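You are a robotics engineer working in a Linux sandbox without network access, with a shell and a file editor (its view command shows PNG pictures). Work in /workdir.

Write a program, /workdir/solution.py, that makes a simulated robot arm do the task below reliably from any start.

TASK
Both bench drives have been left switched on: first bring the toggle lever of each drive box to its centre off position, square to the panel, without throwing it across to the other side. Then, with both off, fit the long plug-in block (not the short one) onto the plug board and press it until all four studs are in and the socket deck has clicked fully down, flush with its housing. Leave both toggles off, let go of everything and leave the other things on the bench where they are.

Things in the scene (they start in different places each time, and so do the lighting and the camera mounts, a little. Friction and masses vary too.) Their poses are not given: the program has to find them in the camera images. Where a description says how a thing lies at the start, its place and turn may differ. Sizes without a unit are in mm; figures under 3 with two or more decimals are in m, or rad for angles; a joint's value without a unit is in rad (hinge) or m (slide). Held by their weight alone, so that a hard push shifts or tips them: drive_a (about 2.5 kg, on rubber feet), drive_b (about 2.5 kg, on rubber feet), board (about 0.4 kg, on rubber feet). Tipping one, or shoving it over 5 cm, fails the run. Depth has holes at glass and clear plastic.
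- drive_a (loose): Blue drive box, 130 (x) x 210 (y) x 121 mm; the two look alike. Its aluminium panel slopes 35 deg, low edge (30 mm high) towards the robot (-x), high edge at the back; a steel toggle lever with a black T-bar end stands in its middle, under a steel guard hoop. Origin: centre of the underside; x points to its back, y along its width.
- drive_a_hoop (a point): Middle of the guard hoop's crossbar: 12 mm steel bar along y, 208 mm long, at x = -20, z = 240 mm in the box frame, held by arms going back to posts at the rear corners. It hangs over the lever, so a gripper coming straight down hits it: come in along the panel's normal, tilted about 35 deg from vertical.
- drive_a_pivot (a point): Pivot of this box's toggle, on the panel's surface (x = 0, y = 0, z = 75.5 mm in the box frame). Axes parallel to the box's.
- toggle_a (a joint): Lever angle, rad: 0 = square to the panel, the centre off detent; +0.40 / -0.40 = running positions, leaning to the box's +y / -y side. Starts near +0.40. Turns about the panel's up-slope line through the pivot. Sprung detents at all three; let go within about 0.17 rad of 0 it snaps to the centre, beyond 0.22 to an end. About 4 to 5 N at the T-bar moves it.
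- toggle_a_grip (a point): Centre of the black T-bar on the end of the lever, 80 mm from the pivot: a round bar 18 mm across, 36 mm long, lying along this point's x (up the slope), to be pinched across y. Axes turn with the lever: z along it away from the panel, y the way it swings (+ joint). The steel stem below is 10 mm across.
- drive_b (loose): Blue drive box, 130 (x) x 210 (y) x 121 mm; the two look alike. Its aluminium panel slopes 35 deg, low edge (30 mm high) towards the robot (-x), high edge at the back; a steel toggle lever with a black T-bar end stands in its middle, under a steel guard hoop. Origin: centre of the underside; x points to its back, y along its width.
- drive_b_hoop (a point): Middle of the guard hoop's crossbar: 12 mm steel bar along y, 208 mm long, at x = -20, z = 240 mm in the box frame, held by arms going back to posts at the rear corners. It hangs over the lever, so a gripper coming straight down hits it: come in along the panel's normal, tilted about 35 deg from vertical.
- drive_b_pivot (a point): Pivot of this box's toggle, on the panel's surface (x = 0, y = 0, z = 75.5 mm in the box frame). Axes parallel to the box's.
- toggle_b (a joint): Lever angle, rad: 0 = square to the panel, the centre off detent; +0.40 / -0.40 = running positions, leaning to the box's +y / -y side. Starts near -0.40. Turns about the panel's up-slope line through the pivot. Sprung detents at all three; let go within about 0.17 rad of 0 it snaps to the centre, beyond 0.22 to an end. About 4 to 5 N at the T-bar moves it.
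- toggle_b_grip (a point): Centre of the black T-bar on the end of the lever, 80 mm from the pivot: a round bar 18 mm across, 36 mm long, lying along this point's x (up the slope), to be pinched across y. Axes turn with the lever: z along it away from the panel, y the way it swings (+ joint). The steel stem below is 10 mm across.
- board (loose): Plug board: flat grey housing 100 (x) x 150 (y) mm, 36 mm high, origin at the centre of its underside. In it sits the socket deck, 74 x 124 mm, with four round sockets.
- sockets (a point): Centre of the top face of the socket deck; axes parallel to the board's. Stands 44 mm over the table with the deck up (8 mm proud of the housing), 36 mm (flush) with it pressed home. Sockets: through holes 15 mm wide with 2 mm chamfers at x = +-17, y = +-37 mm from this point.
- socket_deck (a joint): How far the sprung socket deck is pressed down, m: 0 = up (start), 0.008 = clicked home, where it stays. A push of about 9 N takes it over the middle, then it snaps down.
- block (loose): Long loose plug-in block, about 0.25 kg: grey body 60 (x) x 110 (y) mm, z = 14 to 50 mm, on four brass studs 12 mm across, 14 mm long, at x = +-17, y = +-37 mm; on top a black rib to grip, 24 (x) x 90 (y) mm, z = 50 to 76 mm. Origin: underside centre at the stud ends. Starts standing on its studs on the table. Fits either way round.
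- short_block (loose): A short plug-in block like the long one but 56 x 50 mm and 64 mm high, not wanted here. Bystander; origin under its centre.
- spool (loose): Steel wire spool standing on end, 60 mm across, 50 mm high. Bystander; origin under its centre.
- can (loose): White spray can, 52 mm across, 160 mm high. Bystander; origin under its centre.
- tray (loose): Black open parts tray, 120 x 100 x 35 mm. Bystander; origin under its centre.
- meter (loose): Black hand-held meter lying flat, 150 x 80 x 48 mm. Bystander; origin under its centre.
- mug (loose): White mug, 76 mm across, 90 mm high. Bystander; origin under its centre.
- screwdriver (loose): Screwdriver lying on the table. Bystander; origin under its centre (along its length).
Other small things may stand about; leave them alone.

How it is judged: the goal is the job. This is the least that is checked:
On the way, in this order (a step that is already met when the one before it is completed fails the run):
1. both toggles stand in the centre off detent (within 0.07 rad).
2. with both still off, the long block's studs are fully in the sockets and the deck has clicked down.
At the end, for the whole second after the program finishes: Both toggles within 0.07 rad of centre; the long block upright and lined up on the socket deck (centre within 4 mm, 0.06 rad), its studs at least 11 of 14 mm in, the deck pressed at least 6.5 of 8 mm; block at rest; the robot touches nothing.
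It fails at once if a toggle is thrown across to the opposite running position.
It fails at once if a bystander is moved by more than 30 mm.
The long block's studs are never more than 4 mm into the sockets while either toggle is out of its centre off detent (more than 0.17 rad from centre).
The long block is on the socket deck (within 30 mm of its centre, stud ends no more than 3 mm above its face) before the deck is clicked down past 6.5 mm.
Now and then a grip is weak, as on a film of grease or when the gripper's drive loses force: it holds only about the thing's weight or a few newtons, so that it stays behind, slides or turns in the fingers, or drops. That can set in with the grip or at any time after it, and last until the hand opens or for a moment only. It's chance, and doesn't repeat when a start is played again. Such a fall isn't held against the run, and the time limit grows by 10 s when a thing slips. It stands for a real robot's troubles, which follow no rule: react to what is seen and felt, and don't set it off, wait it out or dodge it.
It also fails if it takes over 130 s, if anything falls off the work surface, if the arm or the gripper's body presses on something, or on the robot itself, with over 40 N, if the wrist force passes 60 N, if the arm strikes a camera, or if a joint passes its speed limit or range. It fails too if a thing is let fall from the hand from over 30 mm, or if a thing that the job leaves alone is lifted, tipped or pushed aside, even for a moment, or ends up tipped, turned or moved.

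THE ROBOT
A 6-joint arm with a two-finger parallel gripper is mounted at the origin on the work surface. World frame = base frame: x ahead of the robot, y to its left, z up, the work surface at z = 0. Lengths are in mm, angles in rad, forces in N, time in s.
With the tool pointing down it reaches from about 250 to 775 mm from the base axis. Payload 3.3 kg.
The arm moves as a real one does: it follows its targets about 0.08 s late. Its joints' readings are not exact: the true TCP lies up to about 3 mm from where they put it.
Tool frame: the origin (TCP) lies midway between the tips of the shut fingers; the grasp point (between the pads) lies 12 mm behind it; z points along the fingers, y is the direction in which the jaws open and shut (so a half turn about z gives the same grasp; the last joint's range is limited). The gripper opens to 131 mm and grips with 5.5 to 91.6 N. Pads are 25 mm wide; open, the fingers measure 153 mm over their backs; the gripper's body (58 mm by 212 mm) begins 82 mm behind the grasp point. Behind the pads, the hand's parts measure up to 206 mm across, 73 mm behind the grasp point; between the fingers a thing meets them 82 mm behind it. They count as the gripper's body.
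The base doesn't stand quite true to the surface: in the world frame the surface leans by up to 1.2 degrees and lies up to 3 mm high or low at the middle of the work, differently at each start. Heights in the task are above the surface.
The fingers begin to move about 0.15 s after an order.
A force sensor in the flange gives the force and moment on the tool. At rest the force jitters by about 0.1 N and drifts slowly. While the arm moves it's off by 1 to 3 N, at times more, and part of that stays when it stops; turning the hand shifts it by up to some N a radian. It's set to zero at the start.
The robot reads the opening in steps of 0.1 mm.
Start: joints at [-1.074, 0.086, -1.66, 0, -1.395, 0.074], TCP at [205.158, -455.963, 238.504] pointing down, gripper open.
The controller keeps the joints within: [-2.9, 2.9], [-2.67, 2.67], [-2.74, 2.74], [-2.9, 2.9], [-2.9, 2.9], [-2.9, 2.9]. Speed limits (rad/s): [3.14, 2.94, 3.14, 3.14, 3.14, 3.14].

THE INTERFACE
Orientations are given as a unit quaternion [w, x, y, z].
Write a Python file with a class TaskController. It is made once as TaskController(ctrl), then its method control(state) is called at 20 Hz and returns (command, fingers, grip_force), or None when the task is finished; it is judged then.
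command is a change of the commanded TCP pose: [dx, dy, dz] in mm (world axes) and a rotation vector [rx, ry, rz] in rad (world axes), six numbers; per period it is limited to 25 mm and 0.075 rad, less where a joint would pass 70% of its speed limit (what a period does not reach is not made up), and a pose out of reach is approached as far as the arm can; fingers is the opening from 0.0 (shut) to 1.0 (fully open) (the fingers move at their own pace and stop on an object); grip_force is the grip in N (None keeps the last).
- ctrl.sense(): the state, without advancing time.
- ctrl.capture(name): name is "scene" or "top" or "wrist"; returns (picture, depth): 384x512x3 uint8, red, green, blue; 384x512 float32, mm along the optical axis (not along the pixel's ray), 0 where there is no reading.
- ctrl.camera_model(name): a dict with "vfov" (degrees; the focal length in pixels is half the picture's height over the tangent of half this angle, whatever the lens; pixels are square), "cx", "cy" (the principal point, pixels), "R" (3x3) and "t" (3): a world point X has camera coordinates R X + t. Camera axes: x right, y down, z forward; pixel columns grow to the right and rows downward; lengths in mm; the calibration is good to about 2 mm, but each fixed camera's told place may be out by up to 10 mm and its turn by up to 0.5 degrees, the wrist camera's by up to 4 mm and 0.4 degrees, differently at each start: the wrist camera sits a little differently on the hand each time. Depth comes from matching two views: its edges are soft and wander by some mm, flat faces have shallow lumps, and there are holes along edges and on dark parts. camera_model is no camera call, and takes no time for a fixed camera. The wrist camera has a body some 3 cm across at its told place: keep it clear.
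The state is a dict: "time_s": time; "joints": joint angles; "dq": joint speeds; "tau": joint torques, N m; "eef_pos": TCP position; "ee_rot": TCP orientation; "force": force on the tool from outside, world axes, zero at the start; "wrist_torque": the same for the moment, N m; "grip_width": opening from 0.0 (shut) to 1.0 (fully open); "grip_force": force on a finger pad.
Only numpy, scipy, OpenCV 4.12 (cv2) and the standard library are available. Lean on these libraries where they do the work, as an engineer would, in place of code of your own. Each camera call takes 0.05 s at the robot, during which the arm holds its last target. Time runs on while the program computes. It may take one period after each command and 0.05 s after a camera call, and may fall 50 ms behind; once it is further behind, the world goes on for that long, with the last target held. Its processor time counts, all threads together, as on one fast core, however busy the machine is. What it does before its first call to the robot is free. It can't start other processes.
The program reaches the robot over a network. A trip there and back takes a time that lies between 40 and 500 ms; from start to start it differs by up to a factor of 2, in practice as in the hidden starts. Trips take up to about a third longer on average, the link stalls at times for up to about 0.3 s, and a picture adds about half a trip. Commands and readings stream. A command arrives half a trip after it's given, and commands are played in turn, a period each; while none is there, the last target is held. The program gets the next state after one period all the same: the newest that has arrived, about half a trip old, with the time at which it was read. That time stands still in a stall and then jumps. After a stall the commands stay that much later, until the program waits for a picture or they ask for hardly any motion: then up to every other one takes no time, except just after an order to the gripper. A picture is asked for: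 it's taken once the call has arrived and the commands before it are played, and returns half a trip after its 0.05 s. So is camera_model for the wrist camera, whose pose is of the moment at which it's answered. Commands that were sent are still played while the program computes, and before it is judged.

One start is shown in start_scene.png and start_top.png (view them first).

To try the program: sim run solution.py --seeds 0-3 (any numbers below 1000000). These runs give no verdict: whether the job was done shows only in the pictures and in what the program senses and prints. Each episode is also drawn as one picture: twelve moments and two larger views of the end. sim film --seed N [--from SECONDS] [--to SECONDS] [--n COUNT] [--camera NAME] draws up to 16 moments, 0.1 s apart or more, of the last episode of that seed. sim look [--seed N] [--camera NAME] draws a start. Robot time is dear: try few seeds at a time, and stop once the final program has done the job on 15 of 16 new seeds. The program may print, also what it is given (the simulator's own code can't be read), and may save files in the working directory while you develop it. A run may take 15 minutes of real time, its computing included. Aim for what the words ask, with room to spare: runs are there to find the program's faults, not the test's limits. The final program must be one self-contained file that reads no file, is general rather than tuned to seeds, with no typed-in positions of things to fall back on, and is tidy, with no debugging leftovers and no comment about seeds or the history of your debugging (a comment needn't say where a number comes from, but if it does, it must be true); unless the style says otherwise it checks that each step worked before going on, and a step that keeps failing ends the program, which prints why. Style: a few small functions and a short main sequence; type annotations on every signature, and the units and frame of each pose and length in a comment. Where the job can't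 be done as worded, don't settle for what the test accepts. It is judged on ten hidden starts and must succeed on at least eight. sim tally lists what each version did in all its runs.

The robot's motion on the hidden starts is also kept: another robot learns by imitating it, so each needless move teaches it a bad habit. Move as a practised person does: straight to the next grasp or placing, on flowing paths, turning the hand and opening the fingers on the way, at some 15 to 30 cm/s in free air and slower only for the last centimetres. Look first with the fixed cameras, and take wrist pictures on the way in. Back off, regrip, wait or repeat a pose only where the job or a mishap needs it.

View /workdir/start_scene.png

View /workdir/start_top.png

```bash
cd /workdir; ls -la; sim --help; sim run --help; nproc; python3 -c "import numpy, scipy, cv2; print(numpy.__version__, scipy.__version__, cv2.__version__)"; python3 -c "import matplotlib"
```

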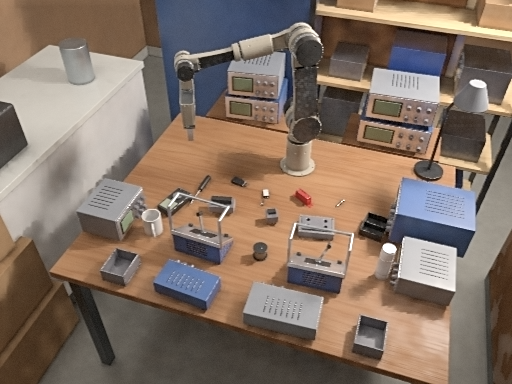

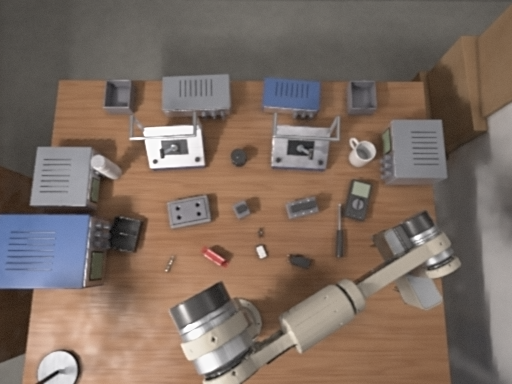

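```text
total 564
drwxr-xr-x  3 agent agent   4096 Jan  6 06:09 .
drwxr-xr-x 23 root  root    4096 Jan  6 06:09 ..
drwxr-xr-x  2 agent agent   4096 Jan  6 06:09 pics
-rw-r--r--  1 agent agent 303117 Jan  1  1970 start_scene.png
-rw-r--r--  1 agent agent 256858 Jan  1  1970 start_top.png
usage: sim [-h] {run,look,film,tally} ...

positional arguments:
  {run,look,film,tally}

options:
  -h, --help            show this help message and exit
usage: sim run [-h] [--seeds SEEDS] [--film] program

positional arguments:
  program

options:
  -h, --help     show this help message and exit
  --seeds SEEDS
  --film
4
2.3.5 1.16.1 4.12.0
Traceback (most recent call last):
  File "<string>", line 1, in <module>
    import matplotlib
ModuleNotFoundError: No module named 'matplotlib'
```

```bash
cd /workdir; mkdir -p data; sim look --help; sim film --help; cat > grab.py <<'E'
import numpy as np, pickle, time, os
class TaskController:
    def __init__(s, ctrl):
        s.c=ctrl
    def control(s, st):
        d={'st':st}
        for n in ('scene','top','wrist'):
            d[n]=(s.c.capture(n), s.c.camera_model(n))
            print(n, s.c.sense()['time_s'], d[n][1])
        print(st)
        k=len([f for f in os.listdir('/workdir/data') if f.startswith('g')])
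        fn='/workdir/data/g%d.pkl'%(int(abs(d['top'][1]['t'][0])*1000)%100000)
        print(fn)
        pickle.dump(d,open(fn,'wb'))
        return None
E
sim run grab.py --seeds 0-3; ls data pics
```

```text
usage: sim look [-h] [--seed SEED] [--camera CAMERA]

options:
  -h, --help       show this help message and exit
  --seed SEED
  --camera CAMERA
usage: sim film [-h] [--seed SEED] [--from START] [--to STOP] [--n N]
                [--camera CAMERA]

options:
  -h, --help       show this help message and exit
  --seed SEED
  --from START
  --to STOP
  --n N
  --camera CAMERA
seed 0: ran (3.26 s)
  peaks (forces smoothed over 0.04 s; joint_speed as a share of its limit): {'wrist_N': 0.03, 'joint_speed': 0.0}
  printed:
    scene 0.375 {'vfov': 43.754639631302304, 'cx': 261.8417721408963, 'cy': 197.39797801206768, 'R': array([[-0.29032328,  0.95669975,  0.02092793],
           [ 0.65200875,  0.21377383, -0.72745126],
           [-0.70042629, -0.19755084, -0.68584013]]), 't': array([ 175.32298462, -170.61308731, 2374.32675083])}
    top 0.9333 {'vfov': 56.745090198063004, 'cx': 258.2624483351238, 'cy': 192.51313346618684, 'R': array([[-0.02649972, -0.99955563, -0.01364909],
           [-0.97490494,  0.02886047, -0.22074289],
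           [ 0.22103872,  0.00745694, -0.97523653]]), 't': array([ -57.78876764,  501.2585483 , 1239.56647916])}
    wrist 1.7917 {'vfov': 68.53130784394801, 'cx': 257.3596908812546, 'cy': 191.79193258594378, 'R': array([[-9.11936147e-01, -4.10332089e-01,  2.02136633e-04],
           [-4.00181501e-01,  8.89485808e-01,  2.20612247e-01],
           [-9.07040818e-02,  2.01103391e-01, -9.75361572e-01]]), 't': array([  7.59579015, 459.1336314 , 535.69770258])}
    {'time_s': 0.0, 'joints': array([-1.07400900e+00,  8.64845417e-02, -1.66076933e+00,  1.20331005e-04,
           -1.39520542e+00,  7.39680398e-02]), 'dq': array([ 1.57743674e-03, -7.48704931e-04, -2.59448622e-03, -1.27406632e-03,
           -2.19157583e-03,  8.45958963e-05]), 'tau': array([-1.43296085e-01, -2.82005624e+01,  1.91764549e+01, -9.99825217e-01,
            3.75777811e-02,  2.80434113e-03]), 'eef_pos': array([ 205.08505878, -455.75130892,  238.08845449]), 'ee_rot': array([-2.59735898e-04,  8.39736151e-01, -5.42994480e-01, -3.51869061e-04]), 'force': array([0., 0., 0.]), 'wrist_torque': array([-6.27189659e-05, -8.82475888e-04,  5.33818842e-04]), 'grip_force': 0.0, 'grip_width': 0.9998932764140877}
    /workdir/data/g57788.pkl
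seed 1: ran (4.11 s)
  peaks (forces smoothed over 0.04 s; joint_speed as a share of its limit): {'wrist_N': 0.02, 'joint_speed': 0.0}
  printed:
    scene 0.5333 {'vfov': 43.754639631302304, 'cx': 261.8417721408963, 'cy': 197.39797801206768, 'R': array([[-0.2750453 ,  0.96136868,  0.01097033],
           [ 0.63945684,  0.19144394, -0.74461008],
           [-0.71794501, -0.19778645, -0.66740953]]), 't': array([ 173.43062846, -184.3200257 , 2350.99865344])}
    top 1.3083 {'vfov': 56.745090198063004, 'cx': 258.2624483351238, 'cy': 192.51313346618684, 'R': array([[-0.03840087, -0.99921702, -0.00952455],
           [-0.97655028,  0.03954699, -0.21162603],
           [ 0.211837  ,  0.00117458, -0.9773043 ]]), 't': array([ -32.64646707,  492.02063812, 1263.82240765])}
    wrist 2.5667 {'vfov': 68.53130784394801, 'cx': 257.3596908812546, 'cy': 191.79193258594378, 'R': array([[-9.11939691e-01, -4.10324209e-01,  2.10145824e-04],
           [-4.00172343e-01,  8.89490299e-01,  2.20610750e-01],
           [-9.07088541e-02,  2.01099605e-01, -9.75361909e-01]]), 't': array([  7.59223764, 459.13630133, 535.69431807])}
    {'time_s': 0.0, 'joints': array([-1.07400438e+00,  8.64998952e-02, -1.66078902e+00,  9.71226468e-05,
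           -1.39519978e+00,  7.40072382e-02]), 'dq': array([-0.00049248,  0.00053553, -0.00221973,  0.0002349 ,  0.0030487 ,
            0.00236486]), 'tau': array([ 3.22905925e-01, -2.83215875e+01,  1.91574231e+01, -9.28684954e-01,
            3.50368766e-02,  6.58005147e-03]), 'eef_pos': array([ 205.07685403, -455.7480456 ,  238.07280506]), 'ee_rot': array([-2.56750834e-04,  8.39727860e-01, -5.43007290e-01, -3.70255473e-04]), 'force': array([0., 0., 0.]), 'wrist_torque': array([0.0102284 , 0.00681854, 0.00385417]), 'grip_force': 0.0, 'grip_width': 0.9998932764140877}
    /workdir/data/g32646.pkl
seed 2: ran (3.2 s)
  peaks (forces smoothed over 0.04 s; joint_speed as a share of its limit): {'wrist_N': 0.02, 'joint_speed': 0.0}
  printed:
    scene 0.3667 {'vfov': 43.754639631302304, 'cx': 261.8417721408963, 'cy': 197.39797801206768, 'R': array([[-0.28382007,  0.95887533, -0.0020645 ],
           [ 0.65878655,  0.19343064, -0.72703843],
           [-0.69673988, -0.20770816, -0.68659367]]), 't': array([ 193.87765643, -197.28957388, 2370.85262067])}
    top 0.8917 {'vfov': 56.745090198063004, 'cx': 258.2624483351238, 'cy': 192.51313346618684, 'R': array([[-0.09589409, -0.99531425, -0.01240453],
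           [-0.96867955,  0.0961811 , -0.22893041],
           [ 0.22905078, -0.00993706, -0.97336375]]), 't': array([ -23.05721472,  506.66543781, 1262.54267468])}
    wrist 1.7417 {'vfov': 68.53130784394801, 'cx': 257.3596908812546, 'cy': 191.79193258594378, 'R': array([[-9.11935269e-01, -4.10334040e-01,  2.00492659e-04],
           [-4.00183682e-01,  8.89484688e-01,  2.20612805e-01],
           [-9.07032787e-02,  2.01104364e-01, -9.75361446e-01]]), 't': array([  7.60176821, 459.13839706, 535.69165882])}
    {'time_s': 0.0, 'joints': array([-1.07397137e+00,  8.64996551e-02, -1.66078013e+00,  1.20713075e-04,
           -1.39521796e+00,  7.40193826e-02]), 'dq': array([-0.00089195, -0.00121755,  0.0010729 ,  0.00098708,  0.00225097,
           -0.00232681]), 'tau': array([-2.52174779e-01, -2.20890899e+01,  1.91784741e+01, -1.01635502e+00,
            4.01719571e-02, -5.02287905e-03]), 'eef_pos': array([ 205.09772456, -455.73504821,  238.07589043]), 'ee_rot': array([-2.69103408e-04,  8.39732402e-01, -5.43000262e-01, -3.68665181e-04]), 'force': array([0., 0., 0.]), 'wrist_torque': array([-0.00015702,  0.00148596,  0.00112055]), 'grip_force': 0.0, 'grip_width': 0.9998932764140877}
    /workdir/data/g23057.pkl
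seed 3: ran (3.46 s)
  peaks (forces smoothed over 0.04 s; joint_speed as a share of its limit): {'wrist_N': 0.03, 'joint_speed': 0.0}
  printed:
    scene 0.4167 {'vfov': 43.754639631302304, 'cx': 261.8417721408963, 'cy': 197.39797801206768, 'R': array([[-0.2878602 ,  0.95764117, -0.00773882],
           [ 0.67049392,  0.19576273, -0.71562201],
           [-0.68379413, -0.21118792, -0.69844488]]), 't': array([ 207.40551232, -206.18902382, 2362.76694526])}
    top 1.0083 {'vfov': 56.745090198063004, 'cx': 258.2624483351238, 'cy': 192.51313346618684, 'R': array([[ 0.02323866, -0.99969575, -0.0082683 ],
           [-0.9762288 , -0.02090887, -0.21573167],
           [ 0.21549316,  0.01308507, -0.97641768]]), 't': array([ -57.30630098,  473.54397872, 1264.42505178])}
    wrist 1.975 {'vfov': 68.53130784394801, 'cx': 257.3596908812546, 'cy': 191.79193258594378, 'R': array([[-9.11933953e-01, -4.10336968e-01,  1.96464699e-04],
           [-4.00187652e-01,  8.89483712e-01,  2.20609540e-01],
           [-9.06990019e-02,  2.01102707e-01, -9.75362185e-01]]), 't': array([  7.60123443, 459.14058529, 535.69358277])}
    {'time_s': 0.0, 'joints': array([-1.07398201e+00,  8.65036201e-02, -1.66079209e+00,  1.22543237e-04,
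           -1.39517413e+00,  7.39996836e-02]), 'dq': array([-0.00149003,  0.00137165,  0.00107232,  0.00147565, -0.00138543,
           -0.00174728]), 'tau': array([-4.26517230e-01, -2.87705044e+01,  2.30143790e+01, -1.04175332e+00,
           -9.39606170e-03, -1.01699838e-03]), 'eef_pos': array([ 205.09815844, -455.74566398,  238.06825465]), 'ee_rot': array([-2.63209060e-04,  8.39734777e-01, -5.42996601e-01, -3.55982533e-04]), 'force': array([0., 0., 0.]), 'wrist_torque': array([-0.00805225,  0.0012612 ,  0.00613843]), 'grip_force': 0.0, 'grip_width': 0.9998932764140877}
    /workdir/data/g57306.pkl
4 run
data:
g23057.pkl
g32646.pkl
g57306.pkl
g57788.pkl

pics:
```

```bash
cd /workdir; sed -i '/print(n,/d;/print(st)/d' grab.py; sim run grab.py --seeds 4-11 | grep -E "seed|pkl"; cat > viz.py <<'E'
import pickle,glob,numpy as np,cv2
def cloud(d,m):
    f=192/np.tan(np.radians(m['vfov'])/2); v,u=np.indices(d.shape)
    P=np.stack([(u-m['cx'])/f*d,(v-m['cy'])/f*d,d],-1)
    return (P-m['t'])@m['R']
if __name__=='__main__':
  fs=sorted(glob.glob('data/g*.pkl'))
  ims=[]
  for f in fs:
    d=pickle.load(open(f,'rb'))
    (im,dep),m=d['top']
    ims.append(cv2.resize(im[60:320,70:430,::-1],None,fx=1.6,fy=1.6,interpolation=cv2.INTER_CUBIC))
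  cv2.imwrite('a.png',np.vstack([np.hstack(ims[i:i+3]) for i in range(0,12,3)]))
  d=pickle.load(open('data/g57788.pkl','rb'))
  rows=[]
  for n,sl in (('top',np.s_[90:290,110:390]),('scene',np.s_[140:340,120:400])):
    (im,dep),m=d[n]; P=cloud(dep,m)
    h=cv2.applyColorMap(np.clip((P[...,2]+15)*1.6,0,255).astype('u1'),cv2.COLORMAP_TURBO);h[dep==0]=0
    rows.append(cv2.resize(np.hstack([im[...,::-1][sl],h[sl]]),None,fx=3.4,fy=3.4,interpolation=cv2.INTER_NEAREST))
  cv2.imwrite('b.png',np.vstack(rows))
  (im,dep),m=d['wrist']
  h=cv2.applyColorMap(np.clip(dep*.5,0,255).astype('u1'),cv2.COLORMAP_TURBO);h[dep==0]=0
  cv2.imwrite('c.png',np.hstack([im[...,::-1],h]))
E
python3 viz.py; ls pics
```

View /workdir/a.png

View /workdir/b.png

View /workdir/c.png

```text
seed 4: ran (3.38 s)
    /workdir/data/g84618.pkl
seed 5: ran (3.12 s)
    /workdir/data/g20275.pkl
seed 6: ran (3.4 s)
    /workdir/data/g83740.pkl
seed 7: ran (4.18 s)
    /workdir/data/g94374.pkl
seed 8: ran (4.02 s)
    /workdir/data/g39022.pkl
seed 9: ran (3.96 s)
    /workdir/data/g38643.pkl
seed 10: ran (3.58 s)
    /workdir/data/g82500.pkl
seed 11: ran (3.52 s)
    /workdir/data/g73587.pkl
```

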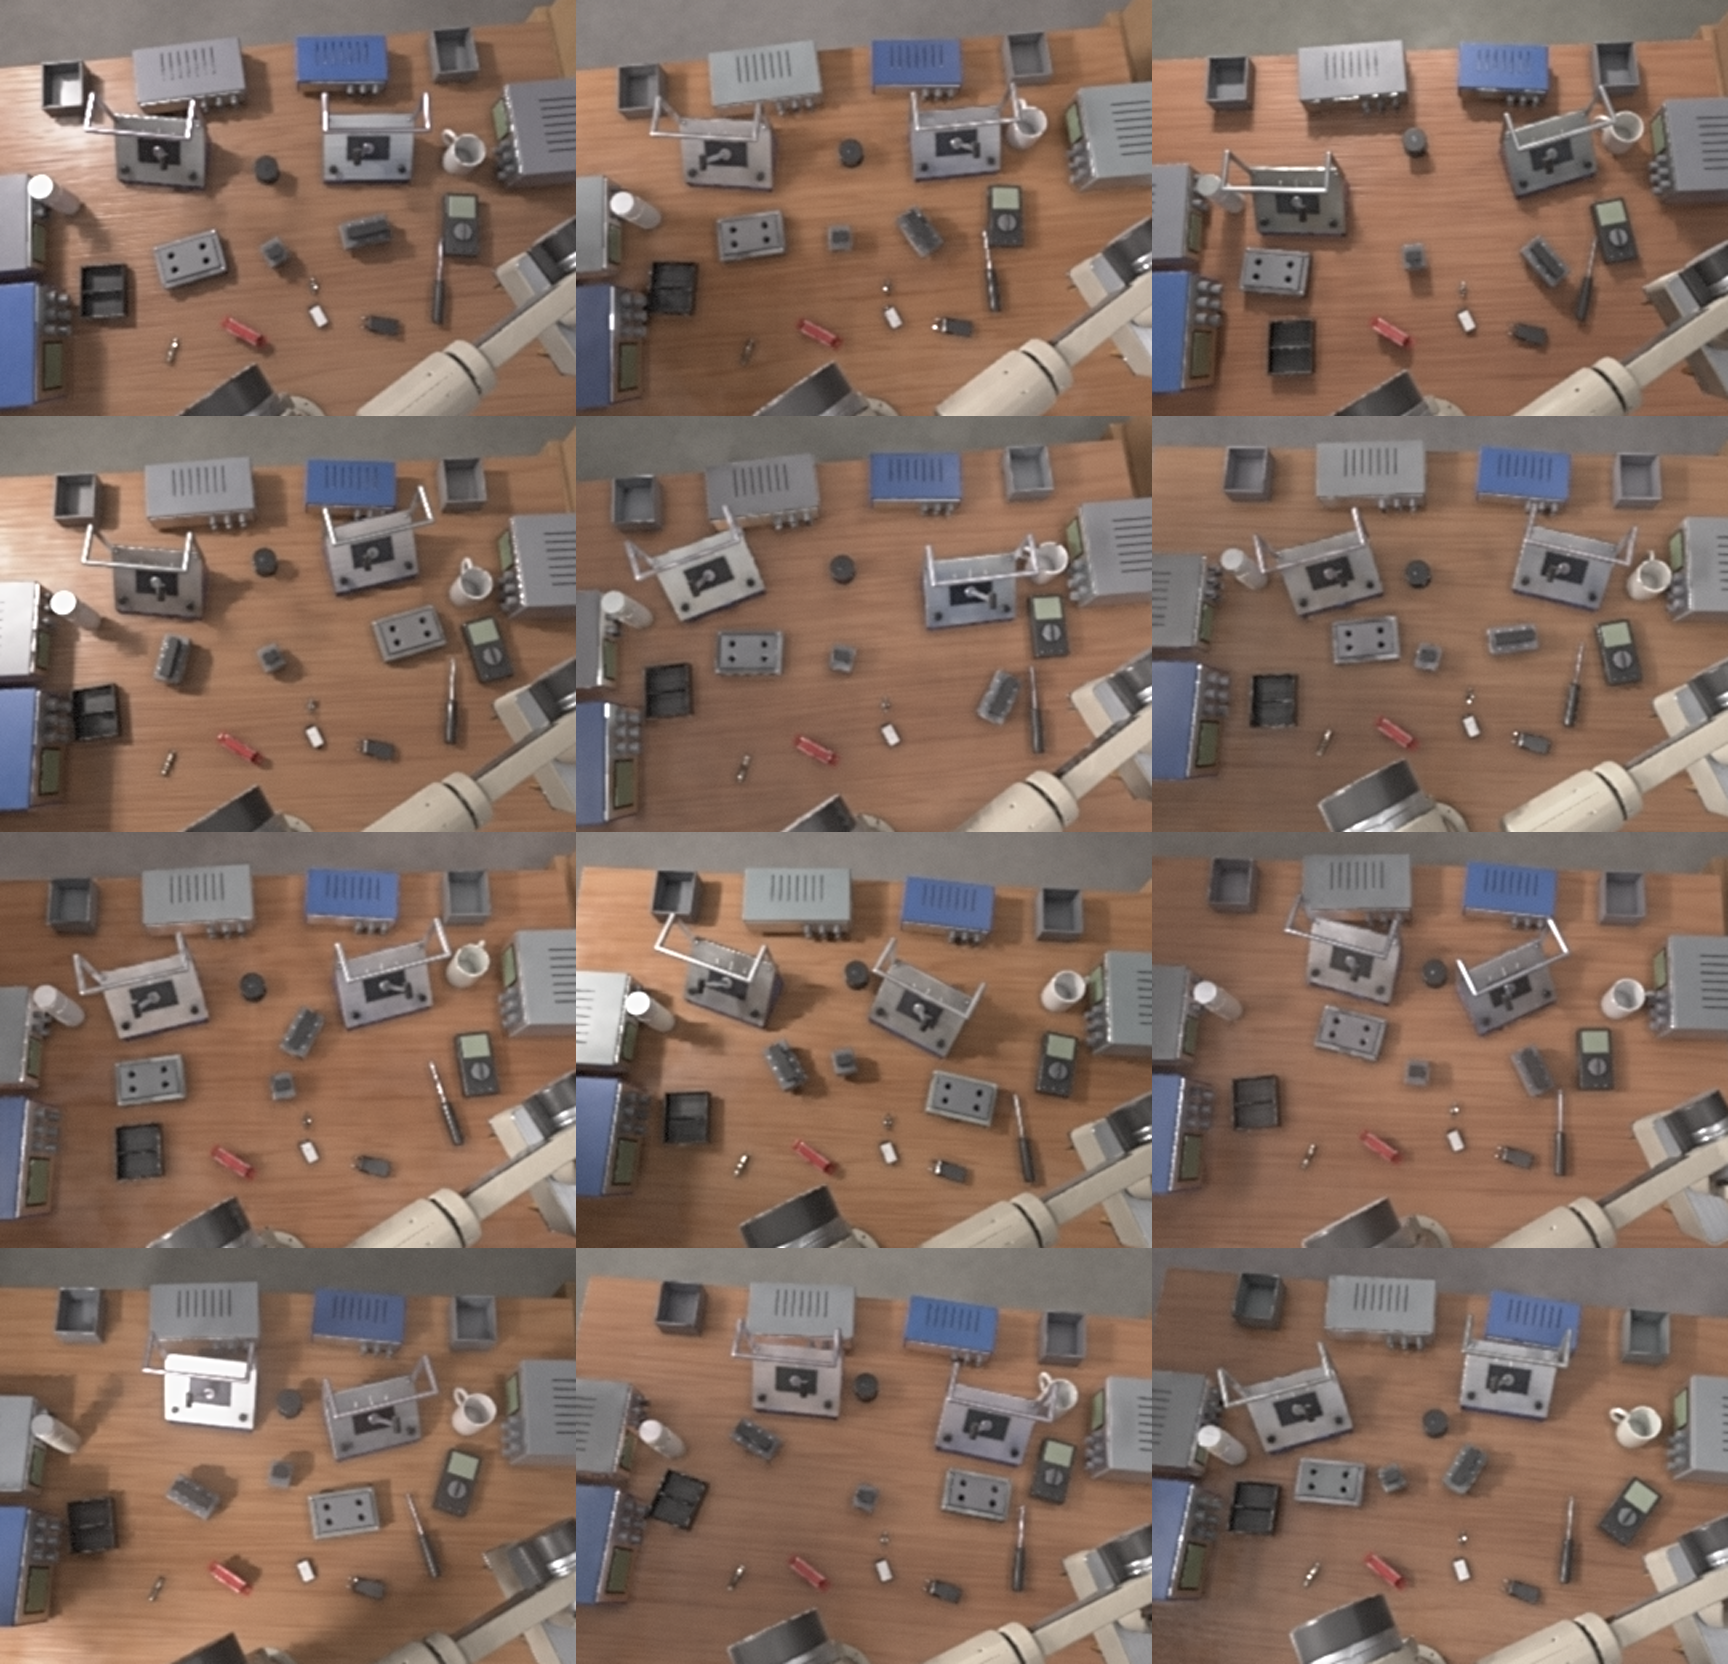

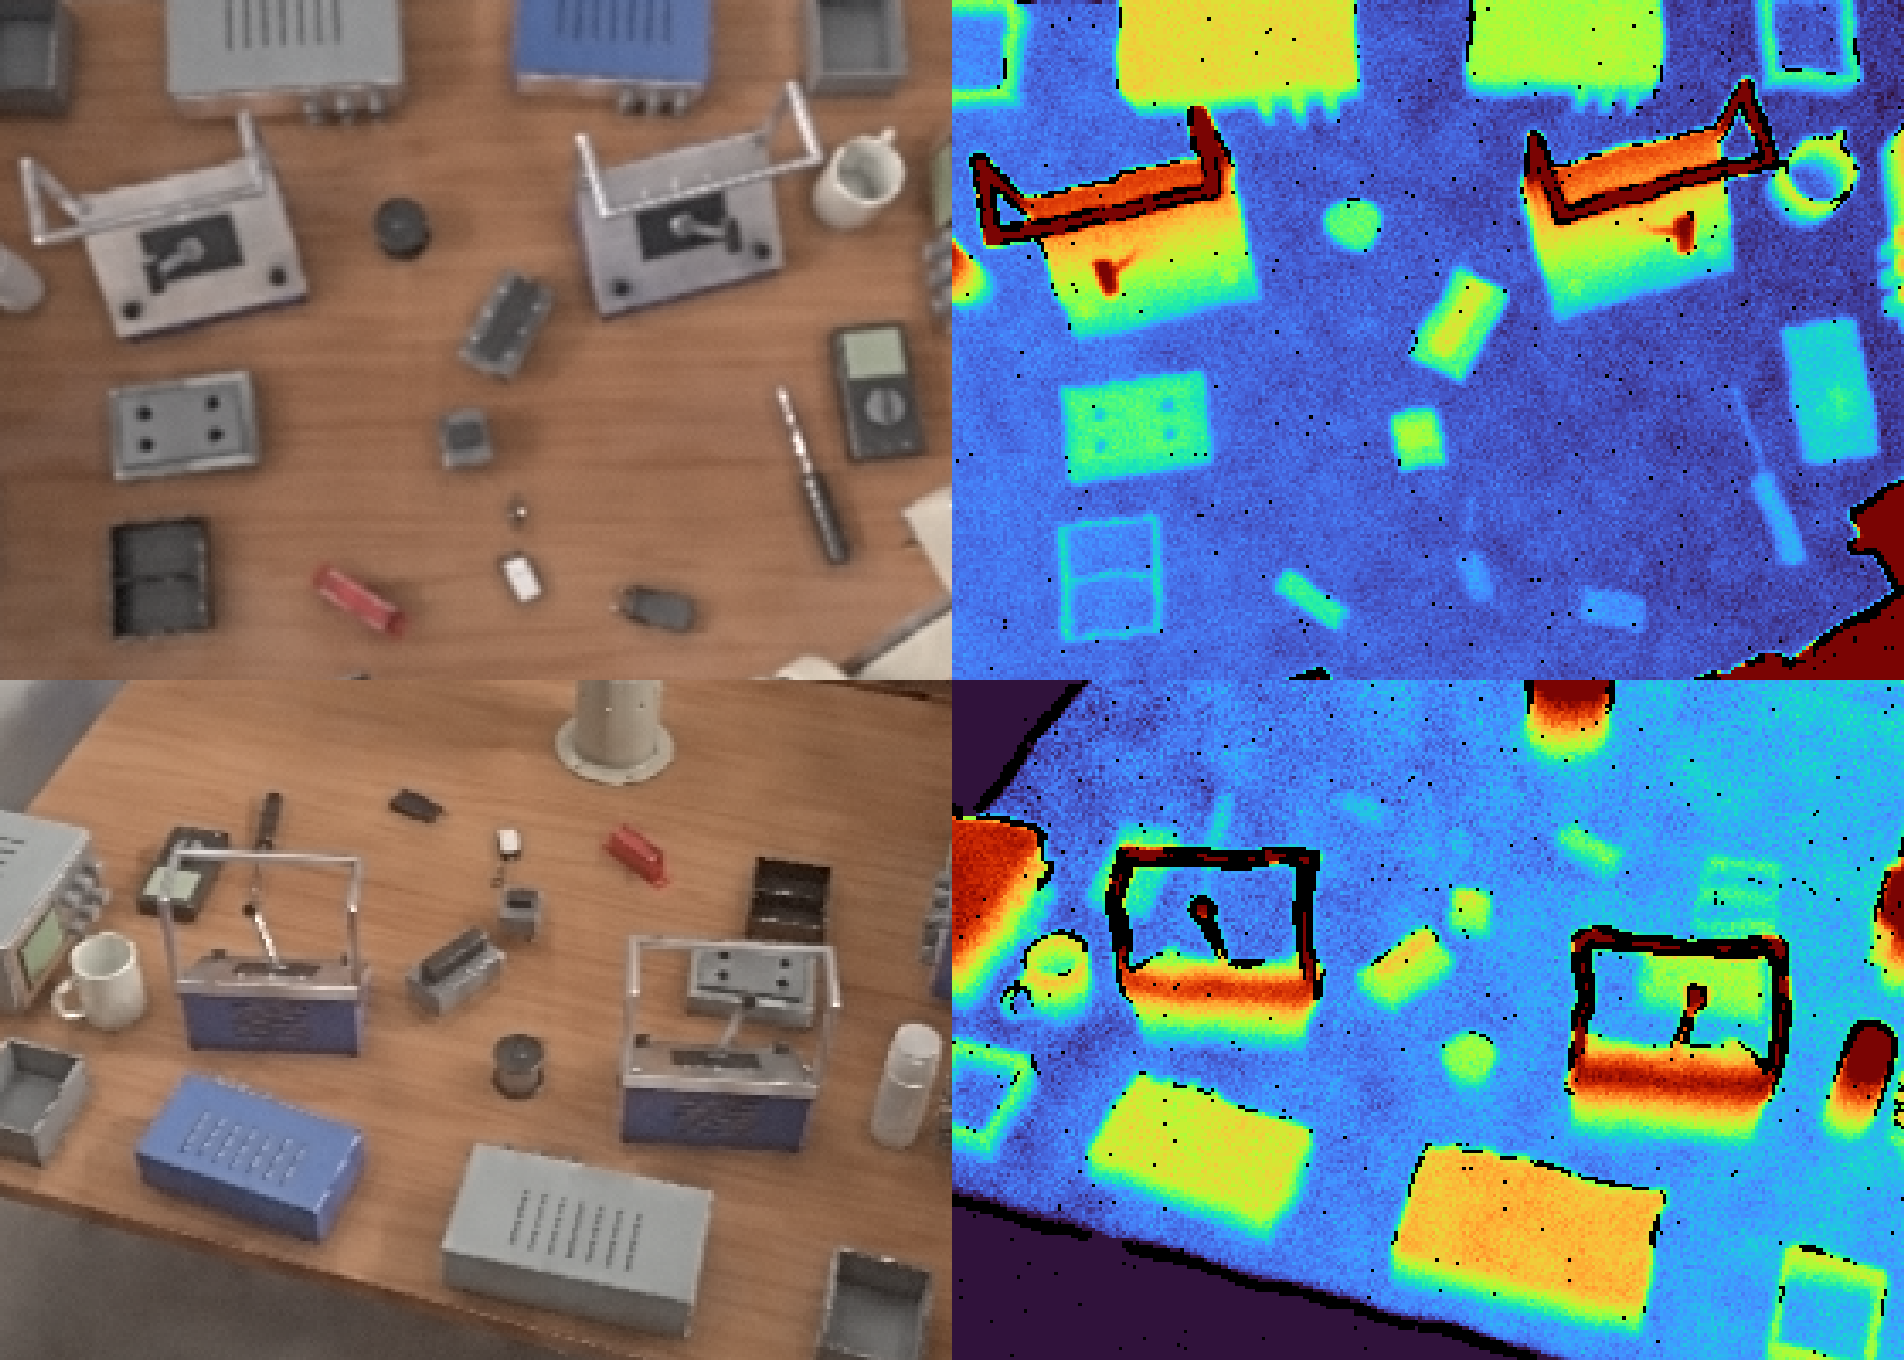

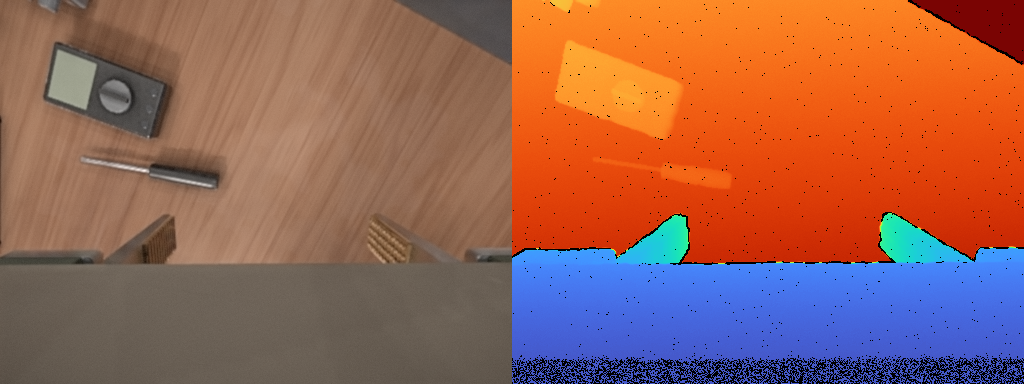

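```bash
cd /workdir; cat > t.py <<'E'
from viz import *
from scipy.spatial.transform import Rotation as Ro
np.set_printoptions(precision=3,suppress=True)
ims=[]
for i,f in enumerate(sorted(glob.glob('data/g*.pkl'))):
    d=pickle.load(open(f,'rb')); st=d['st']; (im,dep),m=d['wrist']
    R=Ro.from_quat(st['ee_rot'],scalar_first=True).as_matrix(); p=st['eef_pos']
    C=-m['R'].T@m['t']
    if i==0: print(R); print(R.T@m['R'].T); print([ -d[n][1]['R'].T@d[n][1]['t'] for n in ('top','scene')])
    P=(cloud(dep,m)-p)@R
    k=(dep>0)&(P[...,2]>-30)&(P[...,2]<5)&(abs(P[...,0])<30)
    L=P[k&(P[...,1]>0)];Rr=P[k&(P[...,1]<0)]
    print(R.T@(C-p), np.median(L,0),np.median(Rr,0))
    ims.append(cv2.resize(im[195:275,90:460,::-1],None,fx=2.5,fy=2.5,interpolation=cv2.INTER_CUBIC))
cv2.imwrite('a.png',np.vstack([np.hstack(ims[i:i+2]) for i in range(0,12,2)]))
E
python3 t.py
```

View /workdir/a.png

```text
[[ 0.41  -0.912 -0.   ]
 [-0.912 -0.41   0.001]
 [-0.001 -0.    -1.   ]]
[[ 0.    -0.976 -0.22 ]
 [ 1.    -0.     0.   ]
 [-0.    -0.22   0.976]]
[array([ 203.692,  -67.835, 1323.127]), array([1833.55 ,  318.6  , 1484.963])]
[  66.08    -7.673 -183.179] [  7.829  68.488 -15.696] [  9.427 -63.646 -16.18 ]
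[  66.08    -7.666 -183.184] [  1.221  67.751 -17.613] [  2.64  -63.922 -18.066]
[  66.076   -7.676 -183.19 ] [  3.033  64.331 -18.324] [  3.197 -67.138 -17.96 ]
[  66.076   -7.66  -183.166] [  4.61   69.025 -17.887] [  5.506 -62.917 -18.105]
[  66.086   -7.676 -183.195] [  2.937  65.855 -18.285] [  4.968 -65.888 -18.109]
[  66.076   -7.669 -183.193] [  4.571  67.121 -18.519] [  4.928 -64.361 -18.63 ]
[  66.074   -7.677 -183.176] [  2.202  68.443 -17.746] [  2.706 -63.415 -19.041]
[  66.082   -7.674 -183.191] [  1.089  68.683 -17.326] [  2.9   -63.524 -17.402]
[  66.072   -7.67  -183.2  ] [  2.838  64.491 -16.493] [  3.236 -67.269 -17.201]
[  66.082   -7.685 -183.182] [  4.029  68.43  -18.829] [  5.228 -63.49  -19.031]
[  66.073   -7.669 -183.189] [  6.054  67.175 -16.24 ] [  6.827 -64.574 -16.152]
[  66.075   -7.684 -183.189] [  4.487  66.239 -18.472] [  4.614 -65.775 -18.119]
```

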